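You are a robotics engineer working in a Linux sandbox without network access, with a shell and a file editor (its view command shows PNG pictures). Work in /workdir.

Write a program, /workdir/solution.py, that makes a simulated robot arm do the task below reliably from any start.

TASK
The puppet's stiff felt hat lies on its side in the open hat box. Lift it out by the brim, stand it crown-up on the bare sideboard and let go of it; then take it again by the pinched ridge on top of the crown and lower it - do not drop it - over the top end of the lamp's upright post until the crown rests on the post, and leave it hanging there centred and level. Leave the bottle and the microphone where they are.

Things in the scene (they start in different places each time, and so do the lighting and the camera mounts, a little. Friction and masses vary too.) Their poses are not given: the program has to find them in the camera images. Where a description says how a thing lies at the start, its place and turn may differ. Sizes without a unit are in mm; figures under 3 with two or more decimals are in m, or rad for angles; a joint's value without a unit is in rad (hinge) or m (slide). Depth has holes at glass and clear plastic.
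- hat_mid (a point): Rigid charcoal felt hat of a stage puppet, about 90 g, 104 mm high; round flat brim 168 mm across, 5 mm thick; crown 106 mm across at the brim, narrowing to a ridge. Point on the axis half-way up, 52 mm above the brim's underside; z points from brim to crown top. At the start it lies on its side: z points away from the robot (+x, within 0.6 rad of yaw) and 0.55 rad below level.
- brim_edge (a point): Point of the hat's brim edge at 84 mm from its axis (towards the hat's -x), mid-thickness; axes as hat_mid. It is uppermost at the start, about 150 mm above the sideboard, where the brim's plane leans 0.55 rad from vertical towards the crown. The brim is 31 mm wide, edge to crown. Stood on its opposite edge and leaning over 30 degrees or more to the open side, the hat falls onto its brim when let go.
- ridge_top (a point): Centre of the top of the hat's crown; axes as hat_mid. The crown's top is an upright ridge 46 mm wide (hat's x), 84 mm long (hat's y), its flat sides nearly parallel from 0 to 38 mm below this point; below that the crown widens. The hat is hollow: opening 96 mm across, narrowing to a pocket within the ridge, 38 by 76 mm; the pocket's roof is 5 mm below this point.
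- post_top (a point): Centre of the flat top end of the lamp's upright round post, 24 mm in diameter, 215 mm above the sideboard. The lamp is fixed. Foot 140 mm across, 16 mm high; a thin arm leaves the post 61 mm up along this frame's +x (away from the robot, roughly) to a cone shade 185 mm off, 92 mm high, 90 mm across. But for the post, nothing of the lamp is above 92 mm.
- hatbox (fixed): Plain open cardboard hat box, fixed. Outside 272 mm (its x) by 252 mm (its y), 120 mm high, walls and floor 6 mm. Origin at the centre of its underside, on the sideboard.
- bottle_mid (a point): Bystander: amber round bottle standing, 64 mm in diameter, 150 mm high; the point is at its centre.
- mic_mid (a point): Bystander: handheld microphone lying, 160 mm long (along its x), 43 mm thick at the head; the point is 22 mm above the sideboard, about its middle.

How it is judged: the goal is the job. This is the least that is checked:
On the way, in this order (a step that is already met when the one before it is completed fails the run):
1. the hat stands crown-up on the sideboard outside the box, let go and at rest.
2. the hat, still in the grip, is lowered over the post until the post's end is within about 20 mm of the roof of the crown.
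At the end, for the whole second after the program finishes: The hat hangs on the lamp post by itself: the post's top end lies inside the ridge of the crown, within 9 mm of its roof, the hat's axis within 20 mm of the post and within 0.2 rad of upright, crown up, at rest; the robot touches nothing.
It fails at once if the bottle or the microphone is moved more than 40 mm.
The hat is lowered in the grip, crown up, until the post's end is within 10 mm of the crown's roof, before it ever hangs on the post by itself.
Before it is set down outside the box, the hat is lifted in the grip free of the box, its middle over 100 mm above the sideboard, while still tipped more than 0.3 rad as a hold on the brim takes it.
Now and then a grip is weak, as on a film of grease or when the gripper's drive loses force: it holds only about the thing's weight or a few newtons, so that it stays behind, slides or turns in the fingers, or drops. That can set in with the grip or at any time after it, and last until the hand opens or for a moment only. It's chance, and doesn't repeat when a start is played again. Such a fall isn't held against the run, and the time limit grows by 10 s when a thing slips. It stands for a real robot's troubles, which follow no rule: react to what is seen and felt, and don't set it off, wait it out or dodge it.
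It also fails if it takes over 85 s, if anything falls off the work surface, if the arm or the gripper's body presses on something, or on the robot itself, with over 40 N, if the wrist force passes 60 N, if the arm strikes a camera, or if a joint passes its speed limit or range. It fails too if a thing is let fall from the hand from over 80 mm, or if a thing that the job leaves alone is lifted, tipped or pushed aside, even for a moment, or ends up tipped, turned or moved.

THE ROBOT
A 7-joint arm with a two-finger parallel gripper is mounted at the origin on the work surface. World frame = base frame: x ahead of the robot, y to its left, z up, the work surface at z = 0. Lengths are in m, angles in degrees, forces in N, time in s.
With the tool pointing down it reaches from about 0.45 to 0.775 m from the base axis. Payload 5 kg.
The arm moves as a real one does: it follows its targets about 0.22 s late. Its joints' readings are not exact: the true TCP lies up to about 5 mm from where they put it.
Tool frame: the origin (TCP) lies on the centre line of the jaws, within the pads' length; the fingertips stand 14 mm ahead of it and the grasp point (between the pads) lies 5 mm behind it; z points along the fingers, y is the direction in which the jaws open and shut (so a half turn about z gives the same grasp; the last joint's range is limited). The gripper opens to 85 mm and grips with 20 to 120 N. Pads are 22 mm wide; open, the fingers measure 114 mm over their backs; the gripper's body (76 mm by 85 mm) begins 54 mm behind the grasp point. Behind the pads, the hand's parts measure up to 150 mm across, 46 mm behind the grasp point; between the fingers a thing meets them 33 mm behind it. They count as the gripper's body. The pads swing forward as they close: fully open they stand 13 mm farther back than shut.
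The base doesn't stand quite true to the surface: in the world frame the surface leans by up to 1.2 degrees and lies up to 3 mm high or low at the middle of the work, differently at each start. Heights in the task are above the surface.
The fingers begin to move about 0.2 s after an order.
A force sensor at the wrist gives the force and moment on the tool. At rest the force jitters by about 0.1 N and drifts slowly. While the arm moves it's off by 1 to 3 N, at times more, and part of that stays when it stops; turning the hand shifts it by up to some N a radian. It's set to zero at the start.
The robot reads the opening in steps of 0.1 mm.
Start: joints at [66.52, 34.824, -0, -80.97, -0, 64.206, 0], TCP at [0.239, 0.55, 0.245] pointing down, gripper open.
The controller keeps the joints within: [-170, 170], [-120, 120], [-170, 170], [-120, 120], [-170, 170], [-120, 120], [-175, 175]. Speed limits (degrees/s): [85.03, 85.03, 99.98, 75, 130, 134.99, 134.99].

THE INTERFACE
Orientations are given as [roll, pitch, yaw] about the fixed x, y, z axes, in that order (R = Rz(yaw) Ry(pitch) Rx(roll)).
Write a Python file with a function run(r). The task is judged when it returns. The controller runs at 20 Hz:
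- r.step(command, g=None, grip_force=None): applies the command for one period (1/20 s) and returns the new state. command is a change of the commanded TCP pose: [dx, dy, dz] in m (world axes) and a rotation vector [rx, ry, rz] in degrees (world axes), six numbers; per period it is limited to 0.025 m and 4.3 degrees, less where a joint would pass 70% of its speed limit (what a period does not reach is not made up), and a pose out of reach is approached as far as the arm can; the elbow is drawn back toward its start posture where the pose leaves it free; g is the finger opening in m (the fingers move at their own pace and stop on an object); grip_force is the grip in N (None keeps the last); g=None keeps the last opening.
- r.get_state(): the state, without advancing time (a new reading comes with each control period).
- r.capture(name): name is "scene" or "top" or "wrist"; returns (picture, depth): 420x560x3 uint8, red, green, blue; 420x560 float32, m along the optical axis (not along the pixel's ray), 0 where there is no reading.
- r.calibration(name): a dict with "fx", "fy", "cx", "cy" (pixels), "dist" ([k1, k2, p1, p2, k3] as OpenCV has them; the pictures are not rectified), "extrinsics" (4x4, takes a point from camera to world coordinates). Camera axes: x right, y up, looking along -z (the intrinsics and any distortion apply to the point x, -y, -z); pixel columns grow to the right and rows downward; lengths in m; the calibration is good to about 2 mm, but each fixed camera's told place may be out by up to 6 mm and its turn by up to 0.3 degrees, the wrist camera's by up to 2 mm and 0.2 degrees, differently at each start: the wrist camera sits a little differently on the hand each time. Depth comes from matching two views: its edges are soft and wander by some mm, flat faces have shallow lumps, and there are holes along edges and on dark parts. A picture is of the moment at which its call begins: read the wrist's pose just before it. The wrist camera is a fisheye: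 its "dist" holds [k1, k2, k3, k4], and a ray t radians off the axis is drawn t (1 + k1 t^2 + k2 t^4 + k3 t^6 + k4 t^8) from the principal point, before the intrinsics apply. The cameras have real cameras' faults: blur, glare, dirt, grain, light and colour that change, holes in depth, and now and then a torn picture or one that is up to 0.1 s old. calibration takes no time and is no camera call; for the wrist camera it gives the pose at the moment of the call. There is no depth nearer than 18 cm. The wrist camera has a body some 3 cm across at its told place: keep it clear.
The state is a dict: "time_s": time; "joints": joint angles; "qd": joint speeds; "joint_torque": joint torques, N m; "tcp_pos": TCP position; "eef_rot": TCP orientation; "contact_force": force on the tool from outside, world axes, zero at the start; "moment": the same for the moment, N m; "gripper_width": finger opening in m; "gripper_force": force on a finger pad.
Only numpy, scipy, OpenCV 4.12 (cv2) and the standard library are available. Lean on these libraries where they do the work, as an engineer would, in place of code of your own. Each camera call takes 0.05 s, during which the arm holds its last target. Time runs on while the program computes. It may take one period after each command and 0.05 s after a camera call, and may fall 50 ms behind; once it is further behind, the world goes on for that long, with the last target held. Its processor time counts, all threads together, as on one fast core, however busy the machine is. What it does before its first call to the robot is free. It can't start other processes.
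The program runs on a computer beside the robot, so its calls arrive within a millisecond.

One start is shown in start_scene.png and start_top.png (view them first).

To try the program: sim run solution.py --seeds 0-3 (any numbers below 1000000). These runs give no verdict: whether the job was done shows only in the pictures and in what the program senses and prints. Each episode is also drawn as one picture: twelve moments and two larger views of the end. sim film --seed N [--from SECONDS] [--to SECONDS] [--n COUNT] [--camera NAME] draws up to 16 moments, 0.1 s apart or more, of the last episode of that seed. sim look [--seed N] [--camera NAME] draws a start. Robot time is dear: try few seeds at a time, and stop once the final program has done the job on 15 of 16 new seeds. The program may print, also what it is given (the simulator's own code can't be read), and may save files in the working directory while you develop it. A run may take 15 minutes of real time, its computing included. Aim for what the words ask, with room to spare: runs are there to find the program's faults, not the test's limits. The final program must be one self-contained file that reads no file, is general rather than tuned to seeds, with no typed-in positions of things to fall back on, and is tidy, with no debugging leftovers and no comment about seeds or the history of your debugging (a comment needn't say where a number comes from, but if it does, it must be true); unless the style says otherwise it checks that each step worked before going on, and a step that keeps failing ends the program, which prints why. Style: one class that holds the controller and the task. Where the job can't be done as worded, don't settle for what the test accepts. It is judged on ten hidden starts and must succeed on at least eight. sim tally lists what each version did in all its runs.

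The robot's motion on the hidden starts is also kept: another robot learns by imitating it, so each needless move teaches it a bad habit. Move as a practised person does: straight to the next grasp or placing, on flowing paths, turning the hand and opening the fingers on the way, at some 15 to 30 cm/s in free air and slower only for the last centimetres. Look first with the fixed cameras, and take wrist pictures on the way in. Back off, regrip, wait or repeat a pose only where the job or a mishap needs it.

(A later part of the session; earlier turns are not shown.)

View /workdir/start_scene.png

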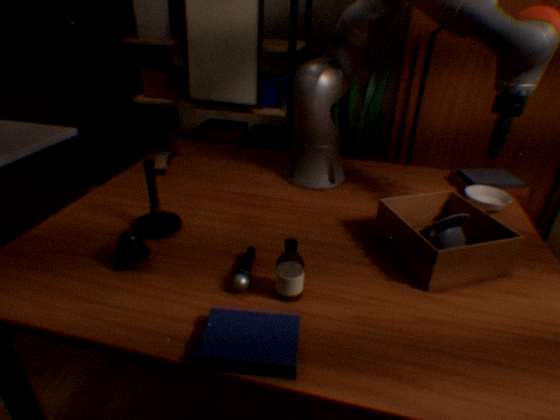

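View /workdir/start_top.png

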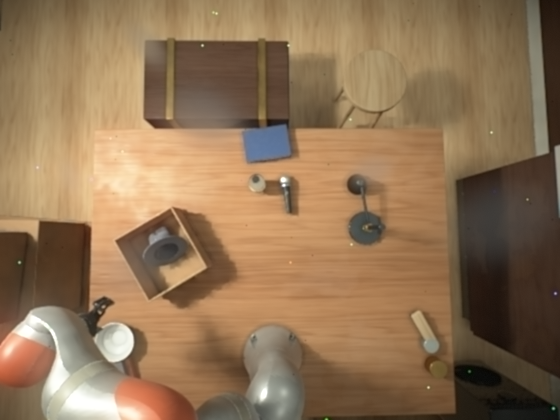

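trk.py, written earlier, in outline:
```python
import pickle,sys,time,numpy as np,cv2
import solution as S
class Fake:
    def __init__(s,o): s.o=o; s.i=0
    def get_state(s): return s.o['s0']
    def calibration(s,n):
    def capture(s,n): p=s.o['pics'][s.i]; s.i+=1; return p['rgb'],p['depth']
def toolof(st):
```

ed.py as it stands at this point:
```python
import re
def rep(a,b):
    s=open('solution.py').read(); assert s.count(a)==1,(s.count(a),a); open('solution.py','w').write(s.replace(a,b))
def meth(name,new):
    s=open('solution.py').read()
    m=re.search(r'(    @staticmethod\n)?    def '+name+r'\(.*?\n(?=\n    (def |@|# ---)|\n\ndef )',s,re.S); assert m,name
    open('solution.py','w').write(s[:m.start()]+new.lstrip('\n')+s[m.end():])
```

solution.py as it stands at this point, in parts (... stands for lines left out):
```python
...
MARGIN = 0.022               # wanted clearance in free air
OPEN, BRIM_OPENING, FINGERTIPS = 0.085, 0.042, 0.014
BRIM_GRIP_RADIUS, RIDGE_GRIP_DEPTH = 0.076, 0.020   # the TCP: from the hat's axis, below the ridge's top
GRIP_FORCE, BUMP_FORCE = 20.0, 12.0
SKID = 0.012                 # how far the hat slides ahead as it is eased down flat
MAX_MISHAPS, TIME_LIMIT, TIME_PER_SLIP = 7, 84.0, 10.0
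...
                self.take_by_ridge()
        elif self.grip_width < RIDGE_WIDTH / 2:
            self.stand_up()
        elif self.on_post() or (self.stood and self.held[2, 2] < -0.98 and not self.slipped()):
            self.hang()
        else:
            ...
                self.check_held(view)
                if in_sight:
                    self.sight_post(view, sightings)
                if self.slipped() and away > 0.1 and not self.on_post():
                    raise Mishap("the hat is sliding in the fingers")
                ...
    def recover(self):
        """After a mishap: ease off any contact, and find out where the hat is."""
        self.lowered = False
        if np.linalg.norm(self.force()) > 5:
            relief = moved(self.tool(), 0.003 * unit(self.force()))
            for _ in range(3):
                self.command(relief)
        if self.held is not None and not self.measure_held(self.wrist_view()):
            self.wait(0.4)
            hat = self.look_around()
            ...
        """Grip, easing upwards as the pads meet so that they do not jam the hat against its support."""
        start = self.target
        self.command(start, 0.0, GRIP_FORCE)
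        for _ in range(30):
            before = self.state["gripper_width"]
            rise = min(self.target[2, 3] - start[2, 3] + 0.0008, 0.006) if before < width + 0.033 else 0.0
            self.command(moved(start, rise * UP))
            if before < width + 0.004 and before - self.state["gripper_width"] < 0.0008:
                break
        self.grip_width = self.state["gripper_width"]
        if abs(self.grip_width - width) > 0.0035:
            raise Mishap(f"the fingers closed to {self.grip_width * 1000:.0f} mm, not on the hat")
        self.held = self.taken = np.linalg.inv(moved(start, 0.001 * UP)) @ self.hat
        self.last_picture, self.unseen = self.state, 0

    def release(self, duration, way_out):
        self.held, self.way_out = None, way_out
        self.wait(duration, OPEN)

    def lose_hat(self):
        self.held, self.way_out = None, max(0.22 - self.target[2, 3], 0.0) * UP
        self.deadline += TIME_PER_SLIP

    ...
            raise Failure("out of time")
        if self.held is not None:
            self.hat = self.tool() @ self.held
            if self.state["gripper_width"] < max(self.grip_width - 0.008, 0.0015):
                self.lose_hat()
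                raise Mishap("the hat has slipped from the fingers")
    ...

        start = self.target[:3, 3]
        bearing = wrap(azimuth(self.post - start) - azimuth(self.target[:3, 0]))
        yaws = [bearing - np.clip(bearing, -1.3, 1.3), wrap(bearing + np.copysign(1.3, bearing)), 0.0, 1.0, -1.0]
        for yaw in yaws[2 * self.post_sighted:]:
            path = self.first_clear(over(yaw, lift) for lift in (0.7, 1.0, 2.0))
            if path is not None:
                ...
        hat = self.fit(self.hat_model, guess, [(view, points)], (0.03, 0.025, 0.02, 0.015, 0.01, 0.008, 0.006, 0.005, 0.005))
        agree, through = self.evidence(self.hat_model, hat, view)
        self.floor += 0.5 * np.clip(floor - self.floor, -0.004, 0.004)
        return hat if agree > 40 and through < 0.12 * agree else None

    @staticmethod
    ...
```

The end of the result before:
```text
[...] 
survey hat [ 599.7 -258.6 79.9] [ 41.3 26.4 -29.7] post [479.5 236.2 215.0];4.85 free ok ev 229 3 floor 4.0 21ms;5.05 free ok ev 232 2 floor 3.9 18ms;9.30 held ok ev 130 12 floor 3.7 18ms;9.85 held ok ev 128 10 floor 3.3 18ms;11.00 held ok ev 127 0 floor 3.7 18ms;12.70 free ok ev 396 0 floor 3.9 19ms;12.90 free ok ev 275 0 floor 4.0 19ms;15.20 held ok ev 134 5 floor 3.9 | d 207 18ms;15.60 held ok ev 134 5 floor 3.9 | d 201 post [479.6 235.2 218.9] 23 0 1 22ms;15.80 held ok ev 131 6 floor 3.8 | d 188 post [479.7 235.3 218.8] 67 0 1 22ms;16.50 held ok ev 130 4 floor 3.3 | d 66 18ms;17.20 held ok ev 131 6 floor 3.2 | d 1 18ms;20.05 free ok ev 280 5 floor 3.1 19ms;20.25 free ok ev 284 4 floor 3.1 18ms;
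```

```bash
cd /workdir; export OMP_NUM_THREADS=1 OPENBLAS_NUM_THREADS=1; cat > d4.py <<'E'
from trk import *
ims=[]
for f in sys.argv[1:]:
    o,F,T=load(f); out=[]
    while F.i<len(o['pics']):
        p=o['pics'][F.i]; T.state=p['state']
        if p['name']!='wrist' or p['held'] is None or p['held'][2,2]>-.9: F.i+=1; continue
        v=T.view('wrist'); t=T.tool(); L=S.apply(np.linalg.inv(t),o['post']); d=np.hypot(*L[:2])
        n=((np.linalg.norm(v.points[:,:2]-o['post'][:2],axis=1)<.02)&(v.points[:,2]>.095)&(v.points[:,2]<.225)).sum()
        if .08<d<.3 and t[2,3]>.22: out.append('b%+4d d%3d z%3d n%3d'%(np.degrees(S.wrap(S.azimuth(o['post']-t[:3,3])-S.azimuth(t[:3,0]))),d*1e3,t[2,3]*1e3,n))
    print(' | '.join(out[-5:]))
E
python3 d4.py $(ls data/r_*.pkl | grep -v 534_)
```

```text
b +78 d200 z266 n 84 | b +76 d187 z306 n204
b -46 d205 z264 n  9 | b -46 d194 z304 n149 | b -46 d172 z327 n363
b -71 d216 z273 n 62 | b -71 d197 z310 n187
b -51 d231 z302 n 44 | b -52 d214 z328 n205
b +75 d251 z322 n 49 | b +73 d215 z335 n116 | b +72 d182 z340 n210
b +68 d123 z338 n189 | b +66 d 90 z338 n  0 | b +43 d147 z342 n274 | b +42 d150 z342 n264 | b +42 d100 z343 n 90
b -40 d219 z300 n  0 | b -40 d192 z328 n 83 | b -40 d161 z336 n281
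b -65 d228 z279 n 57 | b -69 d220 z299 n170 | b -69 d204 z326 n279
b -66 d237 z322 n 87 | b -66 d205 z334 n236
b +21 d206 z263 n  0 | b +21 d195 z305 n  0 | b +21 d173 z328 n  8 | b +20 d142 z337 n122 | b +19 d110 z338 n140
b -44 d225 z260 n  0 | b -44 d206 z300 n 10 | b -44 d183 z324 n220 | b -44 d153 z336 n287
b +23 d223 z290 n  0 | b +23 d203 z321 n  0 | b +22 d177 z334 n 11 | b +21 d149 z338 n110 | b +20 d121 z338 n174
b +32 d255 z320 n  0 | b +32 d221 z334 n  0 | b +31 d187 z338 n 16 | b +30 d154 z339 n113 | b +30 d122 z339 n177
b +72 d273 z338 n 18 | b +73 d225 z338 n132 | b +72 d188 z338 n235
b -84 d264 z336 n 30 | b -82 d220 z338 n157 | b -80 d185 z338 n322
b -71 d237 z276 n  0 | b -71 d210 z310 n178 | b -71 d181 z329 n343
```

```bash
cd /workdir; cat > e10.py <<'E'
from ed import *
rep("through < 0.12 * agree","through < 0.22 * agree")
rep("""        yaws = [bearing - np.clip(bearing, -1.3, 1.3), wrap(bearing + np.copysign(1.3, bearing)), 0.0, 1.0, -1.0]
""","""        # Past the brim the camera sees best to either side, not straight ahead.
        seen_at = np.copysign(np.clip(abs(bearing), 0.7, 1.3), bearing)
        yaws = [bearing - seen_at, wrap(bearing + seen_at), 0.0, 1.0, -1.0]
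""")
rep("""        if np.linalg.norm(self.force()) > 5:
            relief = moved(self.tool(), 0.003 * unit(self.force()))
            for _ in range(3):
                self.command(relief)
""","""        pressing = np.linalg.norm(self.force()) > 5
        if pressing or self.target[2, 3] < self.tool()[2, 3] - 0.002:
            relief = moved(self.tool(), 0.004 * (unit(self.force()) if pressing else UP))
            for _ in range(3):
                self.command(relief, OPEN if self.held is None else None)
""")
rep("max(self.grip_width - 0.008, 0.0015)","max(self.grip_width - 0.005, 0.0015)")
rep("max(0.22 - self.target[2, 3], 0.0) * UP","max(0.22 - self.target[2, 3], 0.04 * self.on_post()) * UP")
meth('slipped','''
    def slipping(self):
        """Whether the grip is felt to be weak, or the hat has been seen to slide or turn in it."""
        marks = [[0, 0, 0], [0, 0, HAT_HEIGHT]]
        slide = np.linalg.norm(apply(self.held, marks) - apply(self.taken, marks), axis=1).max()
        return slide > 0.01 or self.state["gripper_force"] < WEAK_GRIP
''')
s=open('solution.py').read().replace('self.slipped()','self.slipping()'); open('solution.py','w').write(s)
rep("GRIP_FORCE, BUMP_FORCE = 20.0, 12.0","GRIP_FORCE, WEAK_GRIP, BUMP_FORCE = 20.0, 6.0, 12.0")
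rep("""            if before < width + 0.004 and before - self.state["gripper_width"] < 0.0008:
                break
""","""            stopped = before < width + 0.004 and before - self.state["gripper_width"] < 0.0008
            if stopped and (self.state["gripper_force"] > WEAK_GRIP or before < width - 0.0035):
                break
""")
rep("for _ in range(30):\n            before","for _ in range(20):\n            before")
rep("""not on the hat")
""","""not on the hat")
        if self.state["gripper_force"] < WEAK_GRIP:
            raise Mishap("the grip is too weak to lift the hat")
""")
E
python3 e10.py; sed -n 1,620p solution.py
```

```bash
cd /workdir; sed -n '620,960p' solution.py; awk 'length>120' solution.py
```

```text
"""Take the hat out of its box by the brim, stand it up, and hang it on the lamp post.

All poses are 4x4 matrices in the table frame: the robot's base frame, levelled so that the
sideboard is z = 0.  Lengths are in metres and angles in radians unless said otherwise.
"""
from collections import deque, namedtuple
from itertools import product, takewhile

import cv2
import numpy as np
from scipy.interpolate import BSpline
from scipy.optimize import least_squares
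from scipy.spatial import cKDTree
from scipy.spatial.transform import Rotation

UP = np.array([0.0, 0.0, 1.0])

# The things.  The hat's frame lies at the centre of the brim's underside, z towards the crown.
BRIM_RADIUS, BRIM_THICKNESS, HAT_HEIGHT, ROOF_HEIGHT, RIDGE_WIDTH = 0.084, 0.005, 0.104, 0.099, 0.046
POST_RADIUS, POST_HEIGHT, FOOT_RADIUS, FOOT_HEIGHT = 0.012, 0.215, 0.070, 0.016
BOX_HALF, BOX_HEIGHT, BOX_WALL = np.array([0.136, 0.126]), 0.120, 0.006
ON_ITS_SIDE, UPSIDE_DOWN = 0.85, 2.75      # tilts of the hat from crown-up
# Sections of the crown in mm: height, half width, half length, superellipse exponent.
CROWN_OUTSIDE = [(5, 53, 53, 2), (30, 49, 50, 2), (48, 41, 47, 2.2), (58, 31, 45, 3),
                 (66, 24, 44, 3.5), (104, 22.5, 42, 4)]
CROWN_INSIDE = [(0, 48, 48, 2), (28, 45, 46, 2), (45, 38, 43, 2.2), (55, 27, 41, 3),
                (64, 20, 39, 3.5), (99, 19, 38, 4)]

# The arm: each joint's axis, the link that follows it, and how the controller draws the elbow back.
JOINT_AXES = np.array([(0, 0, 1), (0, 1, 0), (0, 0, 1), (0, -1, 0), (0, 0, 1), (0, 1, 0), (0, 0, 1)], float)
LINKS = (0.36, 0.0, 0.42, 0.0, 0.40, 0.0, 0.286)
JOINT_RANGE = np.radians([165, 115, 165, 118.5, 165, 112, 170])
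JOINT_SPEED = np.radians([85, 85, 100, 75, 130, 135, 135])
PLANNED_PACE, TOP_PACE = 0.5, 0.62      # shares of those speeds; the controller drops what is over 0.7
ELBOW_PULL = np.array([0, 0, 0.05, 0, 0.042, 0, 0])
REACH = (0.455, 0.72)
# Spheres (x, y, z, radius) that cover the hand, camera and wrist, and the hat.
HAND_SPHERES = np.array([(0, 0, 0.002, 0.012), (0, 0.048, -0.005, 0.014), (0, -0.048, -0.005, 0.014),
                         (0, 0.05, -0.055, 0.026), (0, -0.05, -0.055, 0.026), (0, 0, -0.095, 0.05),
                         (0, 0, -0.145, 0.055), (0.07, 0, -0.128, 0.028), (0, 0, -0.2, 0.062),
                         (0, 0, -0.286, 0.09)])
HAT_SPHERES = np.array([(0.08 * np.cos(a), 0.08 * np.sin(a), 0.003, 0.004) for a in np.arange(20) * np.pi / 10]
                       + [(0, 0, 0.05, 0.048), (0, 0.021, 0.083, 0.026), (0, -0.021, 0.083, 0.026)])

# Motion and grips.
PERIOD, LAG = 0.05, 0.22
CRUISE, ACCELERATION = 0.28, 0.7
TURN_LEVER = 0.23            # path length that one radian of turn counts for
MARGIN = 0.022               # wanted clearance in free air
OPEN, BRIM_OPENING, FINGERTIPS = 0.085, 0.042, 0.014
BRIM_GRIP_RADIUS, RIDGE_GRIP_DEPTH = 0.076, 0.020   # the TCP: from the hat's axis, below the ridge's top
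GRIP_FORCE, WEAK_GRIP, BUMP_FORCE = 20.0, 6.0, 12.0
SKID = 0.012                 # how far the hat slides ahead as it is eased down flat
MAX_MISHAPS, TIME_LIMIT, TIME_PER_SLIP = 7, 84.0, 10.0

# The map of what stands on the sideboard: its cells, and the heights it is sliced at.
CELL, MAP_CORNER, MAP_SHAPE = 0.005, np.array([-0.2, -0.9]), (260, 360)
LAYERS = np.array([0.006, 0.018, 0.032, 0.048, 0.07, 0.097, 0.121, 0.158, 0.222, 0.45])
DEPTH_TOLERANCE = {"top": 0.009, "scene": 0.008, "wrist": 0.004}

View = namedtuple("View", "name lens camera depth points")
Model = namedtuple("Model", "points normals")
Path = namedtuple("Path", "poses left joints risk")
Touch = namedtuple("Touch", "zones force overrun")
# Held by the brim the hat gives when it touches down; held by the ridge it does not.
SOFT_TOUCH = Touch([(0.02, 0.08), (0.004, 0.03)], 1.6, 0.02)
HARD_TOUCH = Touch([(0.045, 0.08), (0.012, 0.03), (0.004, 0.007)], 1.8, 0.008)


class Mishap(Exception):
    """A step did not work: look again, and go on from how things then are."""


class Failure(Exception):
    """The job cannot be carried on."""


def unit(v):
    return v / np.linalg.norm(v, axis=-1, keepdims=True)


def capped(v, most):
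    return v * most / max(np.linalg.norm(v), most)


def rot(vector):
    return cv2.Rodrigues(np.asarray(vector, float))[0]


def rotvec(matrix):
    return cv2.Rodrigues(np.ascontiguousarray(matrix))[0].ravel()


def pose(rotation, position):
    result = np.eye(4)
    result[:3, :3], result[:3, 3] = rotation, position
    return result


def moved(frame, offset):
    return pose(frame[:3, :3], frame[:3, 3] + offset)


def apply(frame, points):
    return np.asarray(points) @ frame[:3, :3].T + frame[:3, 3]


def tool_pose(jaws, fingers, position):
    return pose(np.column_stack([np.cross(jaws, fingers), jaws, fingers]), position)


def swing(a, b):
    """The least rotation that takes unit vector a to unit vector b."""
    axis = np.cross(a, b)
    return rot(axis / np.sinc(np.arctan2(np.linalg.norm(axis), a @ b) / np.pi))


def azimuth(v):
    return np.arctan2(v[1], v[0])


def wrap(angle):
    return (angle + np.pi) % (2 * np.pi) - np.pi


def tilt(hat):
    return np.arccos(np.clip(hat[2, 2], -1, 1))


def thin(points, count):
    return points[np.linspace(0, len(points) - 1, min(count, len(points))).astype(int)]


class HatTask:
    def __init__(self, robot):
        self.hat_model, self.post_model = self.build_hat(), self.build_post()
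        self.robot = robot
        self.state = robot.get_state()
        self.rest_joints = np.radians(self.state["joints"])
        self.table = np.eye(4)        # table frame to base frame
        self.mounts, self.rays = {}, {}
        self.target = None            # the commanded tool pose
        self.trail = deque(maxlen=14)  # its latest positions
        self.aim = None               # the end of the running path, as last corrected
        self.floor = 0.0              # the sideboard's height as the wrist camera finds it
        self.box = self.post = self.hat = self.distances = self.bare = None
        self.held = None              # the hat's pose in the tool frame while it is gripped
        self.taken = None             # the same, as it was when the fingers closed
        self.grip_width = None
        self.way_out = np.zeros(3)    # the straight move that frees the open fingers
        self.placing = None           # where and how the hat is to be stood up
        self.stood = False            # the hat was standing on the sideboard when it was last taken
        self.post_sighted = False     # the wrist camera has measured the post
        self.lowered = False          # the hat was let go while resting on the post
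        self.last_picture = self.state
        self.unseen = 0               # wrist pictures in a row that did not show the held hat
        self.deadline = TIME_LIMIT

    # ------------------------------------------------------------------ the job

    def run(self):
        try:
            for _ in range(MAX_MISHAPS + 1):
                try:
                    if self.hat is None:
                        self.survey()
                    else:
                        self.recover()
                    while not (self.lowered and self.hangs_well()):
                        self.next_step()
                    self.say("done: the hat hangs on the post")
                    return
                except Mishap as mishap:
                    self.say(f"mishap: {mishap}")
            raise Failure("too many mishaps")
        except Failure as failure:
            self.say(f"giving up: {failure}")

    def say(self, text):
        print(f"[{self.state['time_s']:5.1f} s] {text}")

    def next_step(self):
        """Do what the way the hat lies, or sits in the hand, calls for."""
        self.lowered = False
        if self.held is None:
            if tilt(self.hat) > UPSIDE_DOWN:
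                self.tip_over()
            elif tilt(self.hat) > ON_ITS_SIDE:
                self.take_by_brim()
            else:
                self.take_by_ridge()
        elif self.grip_width < RIDGE_WIDTH / 2:
            self.stand_up()
        elif self.on_post() or (self.stood and self.held[2, 2] < -0.98 and not self.slipping()):
            self.hang()
        else:
            self.put_down()

    def stands(self):
        return tilt(self.hat) < 0.1 and abs(self.hat[2, 3] - self.floor) < 0.012 \
            and self.box_distance(self.hat[:3, 3]) > 0

    def slipping(self):
        """Whether the grip is felt to be weak, or the hat has been seen to slide or turn in it."""
        marks = [[0, 0, 0], [0, 0, HAT_HEIGHT]]
        slide = np.linalg.norm(apply(self.held, marks) - apply(self.taken, marks), axis=1).max()
        return slide > 0.01 or self.state["gripper_force"] < WEAK_GRIP

    def on_post(self):
        x, y, z = apply(np.linalg.inv(self.hat), self.post)
        return np.hypot(x, y) < 0.05 and 0.03 < z < HAT_HEIGHT + 0.01

    def hangs_well(self):
        x, y, z = apply(np.linalg.inv(self.hat), self.post)
        return np.hypot(x, y) < 0.013 and abs(z - ROOF_HEIGHT) < 0.007 and tilt(self.hat) < 0.12

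    def take_by_brim(self):
        def grasp(hat, like):
            return self.brim_grasp(self.righted(hat, righting), like)

        path, self.placing, righting = self.plan_brim_grasp()
        self.reach_for_hat(path, grasp, min(BRIM_OPENING + 0.3 * righting, OPEN), (0.15, 0.045))
        self.hat = self.righted(self.hat, righting)
        self.close(BRIM_THICKNESS)
        self.say("holding the brim")

    def stand_up(self):
        """Set the hat on the far edge of its brim, leaning well over, and ease it down flat."""
        def watch(left):
            if left > 0.02 and self.picture_due(0.5 if left < 0.2 else 9):
                self.check_held(self.wrist_view())
                self.aim = self.leaning_pose(self.held, *self.placing)

        path, self.placing = self.plan_stand_up()
        self.lower_to_touch(path, watch, SOFT_TOUCH)
        if apply(self.hat, HAT_SPHERES[:, :3])[:, 2].min() > self.floor + 0.025:
            raise Mishap("the hat met something above the sideboard")
        self.release(0.5, -0.05 * self.target[:3, 2])
        self.hat = pose(swing(self.hat[:3, 2], UP) @ self.hat[:3, :3], [*self.placing[0], self.floor])
        self.say("let the hat go on the sideboard")

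    def take_by_ridge(self):
        self.reach_for_hat(self.plan_ridge_grasp(), self.ridge_grasp, OPEN, (0.14, 0.05))
        self.stood = self.stands()
        self.close(RIDGE_WIDTH)
        self.say("holding the ridge")

    def put_down(self):
        """Stand a hat that is held by the ridge on a bare spot, to take it afresh."""
        def watch(left):
            if left > 0.005 and self.picture_due(0.35 if 0.012 < left < 0.15 else 9):
                self.check_held(self.wrist_view())
                self.aim = self.upright_pose(self.aim, [*spot, self.floor], 0.0)

        path, spot = self.plan_put_down()
        self.lower_to_touch(path, watch, HARD_TOUCH)
        if self.hat[2, 3] > self.floor + 0.025:
            raise Mishap("the hat met something above the sideboard")
        self.release(0.3, -0.07 * self.target[:3, 2])
        self.say("put the hat down")

    def hang(self):
        """Carry the hat over the post, sighting the post on the way, and lower it until it rests."""
        def watch(left):
            away = np.linalg.norm((self.target[:3, 3] - self.post)[:2])
            in_sight = 0.05 < away < 0.19 and self.tool()[2, 3] > 0.26 and not self.post_sighted
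            if left > 0.005 and self.picture_due(0.17 if in_sight else 0.65 if left > 0.012 else 9):
                view = self.wrist_view()
                self.check_held(view)
                if in_sight:
                    self.sight_post(view, sightings)
                if self.slipping() and away > 0.1 and not self.on_post():
                    raise Mishap("the hat is sliding in the fingers")
                self.aim = self.upright_pose(self.aim, self.post, ROOF_HEIGHT)
            return away < 0.05 and not self.post_sighted

        sightings = []
        if self.post_sighted or not self.on_post():
            self.lower_to_touch(self.plan_hang(), watch, HARD_TOUCH)
        if not self.post_sighted:
            self.look_at_post()
        elif self.hangs_well():
            self.release(0.3, 0.08 * UP)
            self.lowered = True
            self.say("let the hat go on the post")
            self.back_off()
            self.confirm_hat()
        else:
            self.post_sighted = False
            raise Mishap("the hat did not come to rest on the post's top")

    def look_at_post(self):
        """Hold the hat up beside the post until the wrist camera has measured the post."""
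        for bearing in (0.8, -0.8):
            level = self.upright_pose(self.target, self.post, -0.045)
            aside = moved(level, -0.15 * rot(bearing * UP) @ level[:3, 0])
            rise = np.r_[self.target[:2, 3], aside[2, 3]]
            path = self.plan(self.target, self.joints(), [(rise, 0.0), (rise, 0.3)], aside, self.held)
            if path is None:
                continue
            self.follow(path)
            sightings = []
            for _ in range(5):
                self.wait(0.1)
                view = self.wrist_view()
                self.check_held(view)
                self.sight_post(view, sightings)
                if self.post_sighted:
                    return
        raise Mishap("the wrist camera does not find the post")

    def tip_over(self):
        """Topple a hat that stands on its ridge onto its side, by pressing its brim down with shut fingers."""
        def above_brim(hat, like):
            return pose(like[:3, :3], hat[:3, 3] + 0.072 * way + (FINGERTIPS + 0.006) * UP)

        def press(start, joints):
            """The fingertips follow the brim as the hat rocks on the edge of its ridge, then rise clear."""
            arm = (0.072 - RIDGE_WIDTH / 2) * way + HAT_HEIGHT * UP
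            pivot = start[:3, 3] - 0.006 * UP - arm
            arc = [pivot + rot(angle * np.cross(UP, way)) @ arm for angle in (0.0, 0.3, 0.6, 0.65)]
            goal = pose(start[:3, :3], arc[-1] + 0.01 * way + 0.14 * UP)
            via = [(point, 0.5) for point in arc + [arc[-1] + 0.01 * way + 0.03 * UP]]
            return self.plan(start, joints, via, goal, zones=[(1.0, 0.1)])

        ways = [side * unit(self.hat[:3, 0] * [1, 1, 0]) for side in (1, -1)]
        for way in sorted(ways, key=lambda v: -self.clearance(self.hat[:3, 3] + 0.12 * v - 0.03 * UP)):
            likes = [tool_pose(side * np.cross(way, UP), -UP, 0) for side in (1, -1)]
            path = self.quickest([self.plan_reach(above_brim(self.hat, like)) for like in likes])
            if path is not None and press(path.poses[-1], path.joints) is not None:
                break
        else:
            raise Mishap("the hat stands on its ridge, out of reach")
        self.reach_for_hat(path, above_brim, 0.0, (0.14, 0.05))
        path = press(self.target, self.joints())
        if path is not None:
            self.follow(path)
            self.way_out = np.zeros(3)
        self.search()
        if tilt(self.hat) > UPSIDE_DOWN:
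            raise Mishap("the hat did not topple")

    def recover(self):
        """After a mishap: ease off any contact, and find out where the hat is."""
        self.lowered = False
        pressing = np.linalg.norm(self.force()) > 5
        if pressing or self.target[2, 3] < self.tool()[2, 3] - 0.002:
            relief = moved(self.tool(), 0.004 * (unit(self.force()) if pressing else UP))
            for _ in range(3):
                self.command(relief, OPEN if self.held is None else None)
        if self.held is not None and not self.measure_held(self.wrist_view()):
            self.wait(0.4)
            hat = self.look_around()
            if hat is not None:
                self.hat, self.held = hat, np.linalg.inv(self.tool()) @ hat
                if np.linalg.norm(apply(self.held, self.hat_model.points), axis=1).min() > 0.035:
                    self.lose_hat()
        if self.held is None:
            self.search()

    def look_around(self):
        return self.find_hat([self.view("top", 2), self.view("scene"), self.wrist_view()], self.resting_turns())

    def search(self):
        """Find the hat with all cameras, however it lies, moving the hand for a better view if need be."""
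        last_seen = self.hat[:3, 3]
        self.release(0.3, self.way_out)
        self.back_off()
        self.wait(0.4)
        for sidestep in (None, 0.0, 0.6, -0.6):
            if sidestep is not None:
                angle = azimuth(last_seen) + sidestep
                outward = np.array([np.cos(angle), np.sin(angle), 0.0])
                jaws = unit(self.target[:3, 1] * [1, 1, 0])
                lookout = tool_pose(jaws, -UP, np.clip(np.hypot(*last_seen[:2]), 0.5, 0.68) * outward + 0.38 * UP)
                via = [(np.r_[self.target[:2, 3], 0.38], 0.2)]
                path = self.plan(self.target, self.joints(), via + self.around_base(via[0][0], lookout[:3, 3]), lookout)
                if path is None:
                    continue
                self.follow(path)
                self.wait(0.2)
            hat = self.look_around()
            if hat is not None:
                self.hat = hat
                self.say(f"found the hat, tipped {np.degrees(tilt(hat)):.0f} degrees")
                return
        raise Failure("the hat is not to be seen")

    # ------------------------------------------------------------------ grasping and placing

    @staticmethod
    def righted(hat, angle):
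        """A lying hat as the closing fingers leave it when they draw its brim more upright by `angle`.

        That shortens the arm's reach.  The hat rocks on the foot of its brim; the hand is put
        a little to the crown's side, so that the open fingers go either side of the brim.
        """
        axis = hat[:3, 2]
        foot = hat[:3, 3] + BRIM_RADIUS * unit(axis * axis[2] - UP)
        turn = rot(angle * unit(np.cross(axis, UP)) * -np.sign(axis[2]))
        ahead = max(2 * BRIM_RADIUS * angle - 0.024, 0.0) * unit(axis * [1, 1, 0]) * -np.sign(axis[2])
        return pose(turn @ hat[:3, :3], foot + turn @ (hat[:3, 3] - foot) + ahead)

    def brim_grasp(self, hat, like):
        """The tool pose, turned as nearly as may be like `like`, that pinches the brim."""
        axis = hat[:3, 2]
        fingers = unit(like[:3, 2] - axis * (like[:3, 2] @ axis))
        position = apply(hat, [0, 0, BRIM_THICKNESS / 2]) - BRIM_GRIP_RADIUS * fingers
        return tool_pose(axis * np.sign(axis @ like[:3, 1]), fingers, position)

    def ridge_grasp(self, hat, like):
        """The tool pose that grips the ridge's flat sides: straight on, unless `like` is well aslant."""
        jaws = hat[:3, 0] * np.sign(hat[:3, 0] @ like[:3, 1])
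        slant = np.arctan2(np.cross(-hat[:3, 2], like[:3, 2]) @ jaws, -hat[:3, 2] @ like[:3, 2])
        slant *= abs(slant) > 0.2
        fingers = rot(slant * jaws) @ -hat[:3, 2]
        near_end = -0.028 * hat[:3, 1] * (fingers @ hat[:3, 1])
        return tool_pose(jaws, fingers, apply(hat, [0, 0, HAT_HEIGHT - RIDGE_GRIP_DEPTH]) + near_end)

    def leaning_pose(self, held, spot, heading, lean):
        """The tool pose at which a hat held by the brim touches down so as to fall flat on `spot`."""
        ahead = np.array([np.cos(heading), np.sin(heading), 0.0])
        jaws = np.sign(held[1, 2]) * (ahead * np.cos(lean) + UP * np.sin(lean))
        tool = tool_pose(jaws, ahead * np.sin(lean) - UP * np.cos(lean), 0)
        hat = tool @ held
        edge = hat[:3, 3] + BRIM_RADIUS * unit(hat[:3, 2] * hat[2, 2] - UP)
        return moved(tool, np.array([*spot, self.floor]) + (BRIM_RADIUS - SKID) * ahead - edge)

    def upright_pose(self, like, point, height):
        """The tool pose that holds the hat level, with its axis at `height` on `point`."""
        tool = pose(swing((like @ self.held)[:3, 2], UP) @ like[:3, :3], 0)
        return moved(tool, point - apply(tool @ self.held, [0, 0, height]))

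    def reach_for_hat(self, path, grasp, opening, window):
        """Follow the path in, correcting its end from the wrist pictures taken within `window`."""
        def look():
            hat = self.track_hat(self.wrist_view(), self.hat)
            if hat is not None:
                sightings.append(hat)
            agreed = self.consensus(sightings)
            if agreed is not None:
                self.hat, self.aim = agreed, grasp(agreed, self.aim)
            return agreed is not None

        def watch(left):
            nonlocal sure
            if left < 0.12:
                self.way_out = -max(0.08 - left, 0.0) * self.target[:3, 2]
            if left < window[1] and not sure:
                sure = any(look() for _ in range(5))
                if not sure:
                    raise Mishap("the hat is not at rest where it was expected")
            elif left < window[0] and not sure and self.picture_due():
                sure = look()

        sightings, sure = [], False
        self.follow(path, watch, opening)
        self.arrive()

    def close(self, width):
        """Grip, easing upwards as the pads meet so that they do not jam the hat against its support."""
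        start = self.target
        self.command(start, 0.0, GRIP_FORCE)
        for _ in range(20):
            before = self.state["gripper_width"]
            rise = min(self.target[2, 3] - start[2, 3] + 0.0008, 0.006) if before < width + 0.033 else 0.0
            self.command(moved(start, rise * UP))
            stopped = before < width + 0.004 and before - self.state["gripper_width"] < 0.0008
            if stopped and (self.state["gripper_force"] > WEAK_GRIP or before < width - 0.0035):
                break
        self.grip_width = self.state["gripper_width"]
        if abs(self.grip_width - width) > 0.0035:
            raise Mishap(f"the fingers closed to {self.grip_width * 1000:.0f} mm, not on the hat")
        if self.state["gripper_force"] < WEAK_GRIP:
            raise Mishap("the grip is too weak to lift the hat")
        self.held = self.taken = np.linalg.inv(moved(start, 0.001 * UP)) @ self.hat
        self.last_picture, self.unseen = self.state, 0

    def release(self, duration, way_out):
        self.held, self.way_out = None, way_out
        self.wait(duration, OPEN)

    def lose_hat(self):
        self.held, self.way_out = None, max(0.22 - self.target[2, 3], 0.04 * self.on_post()) * UP
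        self.deadline += TIME_PER_SLIP

    def back_off(self):
        """Draw the open fingers clear of the hat."""
        if np.linalg.norm(self.way_out) > 0.005:
            middle = self.target[:3, 3] + self.way_out / 2
            path = self.plan(self.target, self.joints(), [(middle, 0.5)], moved(self.target, self.way_out))
            if path is not None:
                self.follow(path)
        self.way_out = np.zeros(3)

    def measure_held(self, view):
        """Measure how the hat sits in the fingers; false if the picture does not show it there."""
        tool = view.camera @ np.linalg.inv(self.mounts["wrist"])
        hat = self.track_hat(view, tool @ self.held)
        if hat is not None:
            self.hat, self.held = hat, np.linalg.inv(tool) @ hat
        return hat is not None

    def check_held(self, view):
        self.unseen = 0 if self.measure_held(view) else self.unseen + 1
        if self.unseen >= 3:
            self.unseen = 0
            raise Mishap("the hat is not where it was in the hand")

    def lower_to_touch(self, path, watch, touch):
        """Follow the path, and creep on below its end, until the hat is felt to touch.

        If the touch comes early or not at all, the wrist camera says where the hat has got to.
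        """
        def gap():
            return self.tool()[2, 3] - self.aim[2, 3]

        def feel(left):
            forces.append(self.force()[2])
            needed = touch.force if gap() < 0.007 else BUMP_FORCE / 2
            return (left < 0.11 and forces[-1] - np.median(forces[-40:]) > needed) or watch(left)

        forces = []
        touched = self.follow(path, feel)
        creep = touch.zones[-1][1] * PERIOD
        while not touched and gap() > -touch.overrun:
            self.command(moved(self.target, -creep * UP))
            touched = feel(0.0)
        if gap() < 0.11:
            # The arm is still on its way down: a brief counter-order stops it soonest.
            stop = moved(self.target, (self.tool()[2, 3] - self.target[2, 3] + 0.0005) * UP)
            self.command(moved(stop, 0.001 * UP))
            self.command(stop)
            if not touched or abs(gap()) > 0.005:
                self.check_held(self.wrist_view())

    # ------------------------------------------------------------------ moving

    def tool(self):
        turn = Rotation.from_euler("xyz", self.state["eef_rot"], degrees=True).as_matrix()
        return np.linalg.inv(self.table) @ pose(turn, self.state["tcp_pos"])

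    def joints(self):
        return np.radians(self.state["joints"])

    def force(self):
        return self.state["contact_force"] @ self.table[:3, :3]

    def command(self, target, opening=None, grip_force=None):
        """Spend one period on the way to `target`, minding the joints' speeds, the clock and the grip."""
        shift = capped(target[:3, 3] - self.target[:3, 3], 0.02)
        turn = capped(rotvec(target[:3, :3] @ self.target[:3, :3].T), np.radians(4.1))
        jacobian = self.kinematics(self.joints() + LAG * np.radians(self.state["qd"]))[2]
        pace = (abs(np.linalg.pinv(jacobian, 1e-3) @ np.r_[shift, turn]) / PERIOD / JOINT_SPEED).max()
        shift, turn = np.array([shift, turn]) * TOP_PACE / max(pace, TOP_PACE)
        level = self.table[:3, :3]
        self.state = self.robot.step(np.r_[level @ shift, np.degrees(level @ turn)], opening, grip_force)
        self.target = pose(rot(turn) @ self.target[:3, :3], self.target[:3, 3] + shift)
        self.resync()
        if self.state["time_s"] > self.deadline:
            raise Failure("out of time")
        if self.held is not None:
            self.hat = self.tool() @ self.held
            if self.state["gripper_width"] < max(self.grip_width - 0.005, 0.0015):
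                self.lose_hat()
                raise Mishap("the hat has slipped from the fingers")

    def resync(self):
        """Take account of motion the controller has dropped.

        When the latest targets lie on a line or at a point, a free arm must be there too.
        """
        self.trail.append(self.target[:3, 3])
        if len(self.trail) < self.trail.maxlen or np.linalg.norm(self.force()) > 5:
            return
        tool = self.tool()
        points = np.vstack([self.trail, tool[:3, 3]]) - self.trail[0]
        line = points[-2]
        errors = points - np.outer(np.clip(points @ line / (line @ line + 1e-12), 0, 1), line)
        if np.linalg.norm(errors[:-1], axis=1).max() < 0.0007 and np.linalg.norm(errors[-1]) > 0.0018:
            still = np.abs(self.state["qd"]).max() < 1
            self.target = pose((tool if still else self.target)[:3, :3], self.target[:3, 3] + errors[-1])
            self.trail.clear()

    def wait(self, duration, opening=None):
        for _ in range(round(duration / PERIOD)):
            self.command(self.target, opening)

    def follow(self, path, watch=None, opening=None):
        """Run along a path, easing over to `self.aim` as that is corrected.

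        `watch` gets the length still to go after every period; a true answer stops the move.
        """
        end, last = path.poses[-1], len(path.poses) - 1
        self.aim = end
        offset, drift = np.zeros(6), np.zeros(6)
        usual = self.force()
        index = 0
        while True:
            wanted = np.r_[self.aim[:3, 3] - end[:3, 3], TURN_LEVER * rotvec(self.aim[:3, :3] @ end[:3, :3].T)]
            if index >= last and np.abs(self.target - self.aim).max() < 0.0008:
                return False
            if index > last + 40:
                raise Mishap("the arm cannot follow its path")
            drift += 0.6 * (capped(0.25 * (wanted - offset), 0.003) - drift)
            offset += drift
            index += 1
            here, left = path.poses[min(index, last)], path.left[min(index, last)]
            self.command(pose(rot(offset[3:] / TURN_LEVER) @ here[:3, :3], here[:3, 3] + offset[:3]), opening)
            if watch and watch(left):
                return True
            if min(np.linalg.norm(self.force() - usual), np.linalg.norm(self.force())) > BUMP_FORCE:
                raise Mishap("the hand met something")
            usual += 0.05 * (self.force() - usual)

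    def arrive(self):
        """Let the arm catch up with the end of its path."""
        for _ in range(40):
            if np.linalg.norm(self.tool()[:3, 3] - self.aim[:3, 3]) < 0.005:
                return
```

```text
                return
            self.command(self.aim)
        raise Mishap("the arm did not reach its target")

    # ------------------------------------------------------------------ planning

    def kinematics(self, joints):
        """The tool pose, the joints' places and the Jacobian."""
        turn, place = self.table[:3, :3].T, -self.table[:3, 3] @ self.table[:3, :3]
        axes, places = np.empty((7, 3)), np.empty((7, 3))
        for i in range(7):
            axes[i], places[i] = turn @ JOINT_AXES[i], place
            turn = turn @ rot(JOINT_AXES[i] * joints[i])
            place = place + LINKS[i] * turn[:, 2]
        return pose(turn * [-1, -1, 1], place), places, np.vstack([np.cross(axes, place - places).T, axes.T])

    def rehearse(self, poses, joints):
        """The joint angles and forearm places along a row of poses; None if the arm cannot follow."""
        track, forearm = [], []
        for i, goal in enumerate(poses):
            for _ in range(4 if i == 0 else 1):
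                here, places, jacobian = self.kinematics(joints)
                error = np.r_[goal[:3, 3] - here[:3, 3], rotvec(goal[:3, :3] @ here[:3, :3].T)]
                pull = ELBOW_PULL * (self.rest_joints - joints) * (i > 0)
                damped = jacobian @ jacobian.T + 1e-5 * np.eye(6)
                joints = joints + pull + jacobian.T @ np.linalg.solve(damped, error - jacobian @ pull)
            if np.any(abs(joints) > JOINT_RANGE) or joints[3] > -0.45:
                return None
            track.append(joints)
            forearm.append([0.75 * places[5] + 0.25 * places[3], 0.45 * places[5] + 0.55 * places[3]])
        return np.array(track), np.array(forearm)

    def sphere_clearance(self, poses, spheres):
        centres = np.einsum("nij,kj->nki", poses[:, :3, :3], spheres[:, :3]) + poses[:, None, :3, 3]
        return (self.clearance(centres) - spheres[:, 3]).min(axis=1)

    def plan(self, start, joints, via, goal, held=None, zones=(), creep=False, ends=(0.18, 0.1)):
        """A timed, flowing path from `start` to `goal`; None if the arm cannot make it.

        `via` holds the spline's inner control points, each with the share of the turn made by then.
        `zones` holds (length before the end, speed allowed there); with `creep` it ends at that speed.
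        The margin is eased within `ends` of the start and the goal.  The path's `risk` is 0 if it
        keeps the margin, and over 1 if it is too tight to be taken.
        """
        control = np.array([np.r_[p, share] for p, share in [(start[:3, 3], 0), *via, (goal[:3, 3], 1)]])
        knots = np.r_[0, 0, np.linspace(0, 1, len(control) - 1), 1, 1]
        curve = BSpline(knots, control, 2)(np.linspace(0, 1, 400))

        # The turn is a yaw, whichever way round suits the last joint, and a tipping of the hand.
        sweep = wrap(azimuth(goal[:3, 3]) - azimuth(start[:3, 3]))
        yaw = wrap(azimuth(goal[:3, 0]) - azimuth(start[:3, 0]))
        yaw = min((yaw, yaw - np.copysign(2 * np.pi, yaw)),
                  key=lambda y: abs(y) + 10 * (abs(joints[6] + sweep - y) > 3.4))
        tip = rotvec(start[:3, :3].T @ rot(-yaw * UP) @ goal[:3, :3])
        steps = np.diff(curve, axis=0) * [1, 1, 1, TURN_LEVER * np.hypot(yaw, np.linalg.norm(tip))]
        along = np.r_[0, np.cumsum(np.linalg.norm(steps, axis=1) + 1e-9)]
        length = along[-1]

        def poses_at(places):
            rows = np.column_stack([np.interp(places, along, column) for column in curve.T])
            return np.array([pose(rot(u * yaw * UP) @ start[:3, :3] @ rot(u * tip), p) for *p, u in rows])

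        checks = np.linspace(0, length, int(length / 0.015) + 3)
        poses = poses_at(checks)
        rehearsal = self.rehearse(poses, joints)
        if rehearsal is None:
            return None
        track, forearm = rehearsal
        room = np.minimum(self.sphere_clearance(poses, HAND_SPHERES), self.clearance(forearm).min(axis=1) - 0.075)
        if held is not None:
            room = np.minimum(room, self.sphere_clearance(poses @ held, HAT_SPHERES))
        wanted = np.full(len(checks), MARGIN)
        for there, away in ((room[0], checks / ends[0]), (room[-1], (length - checks) / ends[1])):
            least = min(there - 0.003, MARGIN)
            wanted = np.minimum(wanted, least + (MARGIN - least) * np.minimum(away, 1) ** 2)
        risk = max(0.0, ((wanted - room) / np.maximum(0.6 * wanted, 0.006)).max())

        joint_pace = (abs(np.gradient(track, checks, axis=0)) / JOINT_SPEED).max(axis=1) / PLANNED_PACE
        bend = np.linalg.norm(np.gradient(np.gradient(poses[:, :3, 3], checks, axis=0), checks, axis=0), axis=1)
        limit = 1 / np.maximum(np.maximum(joint_pace, np.sqrt(bend / (1.5 * ACCELERATION))), 1 / CRUISE)
        fine = np.linspace(0, length, int(length / 0.001) + 3)
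        speed = np.interp(fine, checks, limit)
        for before_end, allowed in zones:
            speed = np.where(length - fine < before_end, np.minimum(speed, allowed), speed)
        speed[0], speed[-1] = 0.0, speed[-1] * creep
        gain = 2 * ACCELERATION * fine
        squared = np.minimum.accumulate(speed ** 2 - gain) + gain
        gain *= 0.6
        speed = np.sqrt(np.maximum(np.minimum.accumulate((squared + gain)[::-1])[::-1] - gain, 0))
        times = np.r_[0, np.cumsum(2 * np.diff(fine) / (speed[1:] + speed[:-1]))]
        places = np.interp(np.linspace(0, times[-1], int(times[-1] / PERIOD) + 2), times, fine)
        return Path(poses_at(places), length - places, track[-1], risk)

    @staticmethod
    def quickest(paths):
        return min(filter(None, paths), key=lambda path: len(path.poses) + 60 * path.risk, default=None)

    @staticmethod
    def first_clear(*families):
        """The first path that keeps the margin, or else the least tight of those that will do.

        Each family runs from low paths to high ones, and is dropped once the arm cannot follow.
        """
        best = None
        for family in families:
            for path in takewhile(bool, family):
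                if path.risk < 0.1:
                    return path
                if path.risk < (best.risk if best else 1):
                    best = path
            if best and best.risk < 0.4:
                break
        return best

    @staticmethod
    def around_base(a, b, bow=0.0):
        """A control point that bends a move from a to b round the robot's base, if it needs one."""
        sweep = wrap(azimuth(b) - azimuth(a))
        if abs(sweep) < 0.7 and not bow:
            return []
        radius = max(np.hypot(*(a + b)[:2]) / 2, REACH[0] / np.cos(sweep / 4)) + bow
        angle = azimuth(a) + sweep / 2
        return [(np.array([radius * np.cos(angle), radius * np.sin(angle), (a[2] + b[2]) / 2]), 0.5)]

    def plan_reach(self, grasp):
        """A path for the empty hand: out of where it is, over, and in along the fingers."""
        if self.sphere_clearance(grasp[None], HAND_SPHERES[1:])[0] < 0.002 or not self.within_reach(grasp[None])[0]:
            return None
        start = self.target[:3, 3] + self.way_out
        top = apply(self.hat, HAT_SPHERES[:, :3])[:, 2].max()

        def over(height, run_in, bow):
            lined_up = grasp[:3, 3] - run_in * grasp[:3, 2]
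            a, b = start.copy(), lined_up.copy()
            if run_in < 0.1:
                b[:2] = grasp[:2, 3]
            a[2], b[2] = max(a[2], height), max(b[2], height)
            via = [(start, 0.0)] if self.way_out.any() else []
            via += [(a, 0.35 if np.linalg.norm(a - b) < 0.15 else 0.1)] if a[2] > start[2] + 0.01 else []
            via += self.around_base(a, b, bow)
            via += [(b, 0.85), (lined_up, 1.0)] if np.linalg.norm(b - lined_up) > 0.03 else [(b, 1.0)]
            via += [(grasp[:3, 3] - 0.4 * run_in * grasp[:3, 2], 1.0)]
            return self.plan(self.target, self.joints(), via, grasp, zones=[(0.11, 0.18), (0.02, 0.08)])

        def family(run_in, bow):
            return (over(top + extra, run_in, bow) for extra in (0.09, 0.15, 0.21, 0.27))

        return self.first_clear(family(0.125, 0.0), family(0.06, 0.0), family(0.125, 0.08), family(0.06, -0.06))

    @staticmethod
    def within_reach(tools, slack=0.0):
        """Whether the elbow is neither folded up nor stretched out at each tool pose."""
        stretch = np.linalg.norm(tools[:, :3, 3] - LINKS[6] * tools[:, :3, 2] - LINKS[0] * UP, axis=1)
        return (stretch > 0.422 + slack) & (stretch < 0.782 - slack)

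    def plan_carry(self, start, joints, goal, held, touch=SOFT_TOUCH):
        """A path for the held hat: up, over, and straight down, creeping at the last."""
        a, b = start[:3, 3], goal[:3, 3]
        hat = apply(start @ held, HAT_SPHERES[:, :3])
        heights = [(0.1, 0.1), (0.195, 0.12), (0.195, 0.17), (0.225, 0.21), (0.28, 0.27)]
        in_box = self.box_distance(hat.mean(axis=0)) < 0

        def over(clear, above, bow, early, shift):
            rise = max(clear - hat[:, 2].min(), 0.0)
            high_a, high_b = a + rise * UP + shift, b + above * UP
            via = [(a + 0.4 * rise * UP + 0.5 * shift, 0.0), (high_a, early)] if rise > 0.01 else []
            via += [*self.around_base(high_a, high_b, bow), (high_b, 0.92), (b + 0.04 * UP, 1.0)]
            return self.plan(start, joints, via, goal, held, touch.zones, creep=True)

        def family(bow, early, shift):
            return (over(clear, above, bow, early, shift) for clear, above in heights[int(in_box):])

        # Straight up; bent outwards; turning early and drawn in, for a long reach; drawn off the box's wall.
        still, inwards = np.zeros(3), -0.04 * unit(a * [1, 1, 0])
        off_wall = capped(np.r_[self.box[:2] - hat.mean(axis=0)[:2], 0], 0.04) * in_box
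        return self.first_clear(family(0.0, 0.1, still), family(0.06, 0.1, still), family(0.0, 0.3, inwards),
                                family(0.03, 0.05, off_wall), family(0.12, 0.1, off_wall))

    def plan_stand_up(self):
        def choices():
            yield self.placing
            yield from (placing for _, placing in self.placings(self.target, self.held))

        for placing in choices():
            path = self.plan_carry(self.target, self.joints(), self.leaning_pose(self.held, *placing), self.held)
            if path is not None:
                return path, placing
        raise Mishap("no clear way to stand the hat up")

    def plan_put_down(self):
        for spot, yaw in product(self.free_spots()[:40:4], (0.0, 1.0, -1.0)):
            goal = self.upright_pose(pose(rot(yaw * UP), 0) @ self.target, [*spot, self.floor], 0.0)
            if not self.within_reach(goal[None], 0.015)[0]:
                continue
            path = self.plan_carry(self.target, self.joints(), goal, self.held, HARD_TOUCH)
            if path is not None:
                return path, spot
        raise Mishap("no clear way to put the hat down")

    def plan_ridge_grasp(self):
        across, axis = self.hat[:3, 0], self.hat[:3, 2]
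        for slants in ([0.0], [0.4, -0.4], [0.8, -0.8]):
            likes = [tool_pose(side * across, rot(slant * across) @ -axis, 0) for slant in slants for side in (1, -1)]
            path = self.quickest([self.plan_reach(self.ridge_grasp(self.hat, like)) for like in likes])
            if path is not None:
                return path
        raise Mishap("no clear way to the ridge")

    def plan_hang(self):
        """A path over the post, with the hand turned so that the wrist camera sees the post coming."""
        def over(yaw, lift):
            goal = self.upright_pose(pose(rot(yaw * UP), 0) @ self.target, self.post, ROOF_HEIGHT)
            above = goal[:3, 3] + (ROOF_HEIGHT + 0.04) * UP
            away = np.linalg.norm((start - above)[:2])
            back = (start - above) * [1, 1, 0] / max(away, 1e-6)
            if self.on_post():
                via = [(goal[:3, 3] + 0.04 * UP, 1.0)] * 2
            else:
                crest = above + min(max(0.2, lift * away), away) * back
                climb = max(above[2] - start[2], 0.0)
                via = [(start + 0.4 * lift * climb * UP, 0.1), (crest, 0.8)] if climb > 0.02 else []
                via += [(point, 0.95) for point, _ in self.around_base(crest, above)]
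                via += [(above + min(0.07, away / 2) * back, 1.0), (above, 1.0), (above - 0.04 * UP, 1.0)]
            zones = [(0.33, 0.22), (0.11, 0.15), *HARD_TOUCH.zones]
            return self.plan(self.target, self.joints(), via, goal, self.held, zones, True, (0.18, 0.2))

        start = self.target[:3, 3]
        bearing = wrap(azimuth(self.post - start) - azimuth(self.target[:3, 0]))
        # Past the brim the camera sees best to either side, not straight ahead.
        seen_at = np.copysign(np.clip(abs(bearing), 0.7, 1.3), bearing)
        yaws = [bearing - seen_at, wrap(bearing + seen_at), 0.0, 1.0, -1.0]
        for yaw in yaws[2 * self.post_sighted:]:
            path = self.first_clear(over(yaw, lift) for lift in (0.7, 1.0, 2.0))
            if path is not None:
                return path
        raise Mishap("no clear way to the post")

    def free_spots(self):
        """Bare places within reach with room for the hat, the handiest first."""
        spots = np.array([(radius * np.cos(angle), radius * np.sin(angle)) for radius, angle
                          in product(np.arange(*REACH, 0.025), np.radians(np.arange(-70, 71, 2.5)))])
        room = self.distances[self.cells(spots)].min(axis=1) - BRIM_RADIUS
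        spots = spots[self.bare[self.cells(spots)] & (room > 0.028)]
        return spots[np.argsort(self.spot_cost(spots))]

    def spot_cost(self, spots):
        room = self.distances[self.cells(spots)].min(axis=-1) - BRIM_RADIUS
        to_post = np.linalg.norm(spots - self.post[:2], axis=-1)
        return np.linalg.norm(spots - self.hat[:2, 3], axis=-1) + to_post \
            + 6 * np.maximum(0.07 - room, 0) + 2 * np.maximum(0.23 - to_post, 0)

    def placings(self, grasp, held):
        """Ways (spot, heading, lean) to stand up a hat held by the brim, the best for each heading, best first."""
        spots = self.free_spots()[:70]
        leans = np.radians([58, 52, 46, 40])
        found = []
        for heading in np.radians(np.arange(-180, 180, 15)):
            tools = np.repeat([self.leaning_pose(held, (0, 0), heading, lean) for lean in leans], len(spots), axis=0)
            options = np.column_stack([np.tile(spots, (len(leans), 1)), np.repeat(leans, len(spots))])
            tools[:, :2, 3] += options[:, :2]
            # Keep the elbow and the wrist well bent, judged with the elbow straight above the arm.
            wrist = tools[:, :3, 3] - LINKS[6] * tools[:, :3, 2] - LINKS[0] * UP
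            stretch, outward = np.linalg.norm(wrist, axis=1), unit(wrist * [1, 1, 0])
            slope = np.arcsin(wrist[:, 2] / stretch) - np.arccos(np.minimum(stretch / (LINKS[2] + LINKS[4]), 1))
            bend = np.cos(slope) * np.einsum("ij,ij->i", outward, tools[:, :3, 2]) + np.sin(slope) * tools[:, 2, 2]
            usable = self.within_reach(tools, 0.023) & (bend < np.cos(0.65)) & (bend > np.cos(1.8))
            if not usable.any():
                continue
            tools, options = tools[usable], options[usable]
            room = self.sphere_clearance(tools, HAND_SPHERES[3:])
            cost = self.spot_cost(options[:, :2]) + 0.5 * np.linalg.norm(tools[:, :3, 3] - grasp[:3, 3], axis=1) \
                + 0.08 * abs(wrap(heading - azimuth(self.hat[:3, 2]))) - 0.45 * options[:, 2] \
                + 6 * np.maximum(0.035 - room, 0)
            best = np.argmin(np.where(room > MARGIN, cost, np.inf))
            if room[best] > MARGIN:
                found.append((cost[best], (options[best, :2], heading, options[best, 2])))
        return sorted(found, key=lambda entry: entry[0])

    def plan_brim_grasp(self):
        """Choose a hold on the brim from which the hat can also be stood up.

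        Returns the path to it, the placing, and the angle by which the fingers are to right the hat.
        """
        axis = self.hat[:3, 2]
        downhill = unit(axis * axis[2] - UP)
        for slant, righting in product((0.0, 0.45, -0.45, 0.9, -0.9), (0.0, 0.1, 0.2)):
            hat = self.righted(self.hat, righting)
            plans = []
            for side in (1, -1):
                grasp = self.brim_grasp(hat, tool_pose(side * axis, rot(slant * axis) @ downhill, 0))
                reach = self.plan_reach(grasp)
                if reach is None:
                    continue
                held = np.linalg.inv(grasp) @ hat
                options = self.placings(grasp, held)
                # A quick look at the last joint: it turns as far as the hand turns against the base.
                turns = [wrap(heading - azimuth(axis)) - wrap(azimuth(spot) - azimuth(grasp[:3, 3]))
                         for _, (spot, heading, _) in options]
                options = [option for option, turn in zip(options, turns) if abs(reach.joints[6] - turn) < 3.1]
                found = 0
                for cost, placing in options[:6]:
                    carry = self.plan_carry(grasp, reach.joints, self.leaning_pose(held, *placing), held)
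                    if carry is not None:
                        # The wrist camera had best end up on the side that faces the post.
                        facing = carry.poses[-1][:2, 0] @ unit(self.post[:2] - placing[0])
                        seconds = PERIOD * (len(reach.poses) + len(carry.poses)) + 3 * (reach.risk + carry.risk)
                        plans.append((seconds + cost / CRUISE - 0.7 * facing, reach, placing, righting))
                        found += 1
                    if found == 2:
                        break
            if plans:
                return min(plans, key=lambda plan: plan[0])[1:]
        raise Mishap("no hold on the brim from which the hat can be stood up")

    # ------------------------------------------------------------------ the map

    @staticmethod
    def cells(points):
        index = ((points[..., :2] - MAP_CORNER) / CELL).astype(int)
        return np.clip(index[..., 0], 0, MAP_SHAPE[0] - 1), np.clip(index[..., 1], 0, MAP_SHAPE[1] - 1)

    def clearance(self, points):
        """How far points are from the sideboard and all that stands on it, the hat excepted."""
        height = points[..., 2]
        above = np.maximum(height[..., None] - LAYERS, 0)
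        return np.minimum(np.sqrt((self.distances[self.cells(points)] ** 2 + above ** 2).min(axis=-1)), height)

    def box_distance(self, points, box=None):
        """How far points lie outside the box's outline seen from above; negative within it."""
        x, y, yaw = self.box if box is None else box
        local = (points[..., :2] - [x, y]) @ rot(yaw * UP)[:2, :2]
        return (abs(local) - BOX_HALF).max(axis=-1)

    def count_map(self, points):
        counts = np.zeros(MAP_SHAPE, np.float32)
        np.add.at(counts, self.cells(points), 1)
        counts[[0, -1]], counts[:, [0, -1]] = 0, 0
        return counts

    def survey(self):
        """Find the sideboard, box, post and hat, and map the rest, with the two fixed cameras."""
            pixels = np.dstack(np.meshgrid(np.arange(0.0, depth.shape[1], stride), np.arange(0.0, depth.shape[0], stride)))
        links = np.concatenate([np.linspace(places[i], places[i + 2], 6) for i in (1, 3)] + [np.outer([0, 0.12, 0.24], UP)])
            boxed = np.all((local > model.points.min(axis=0) - gates[0]) & (local < model.points.max(axis=0) + gates[0]), axis=1)
        pixels = project(local[:, None], np.zeros(3), np.zeros(3), view.lens["matrix"], np.asarray(view.lens["dist"]))[0]
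        hat = self.fit(self.hat_model, guess, [(view, points)], (0.03, 0.025, 0.02, 0.015, 0.01, 0.008, 0.006, 0.005, 0.005))
```

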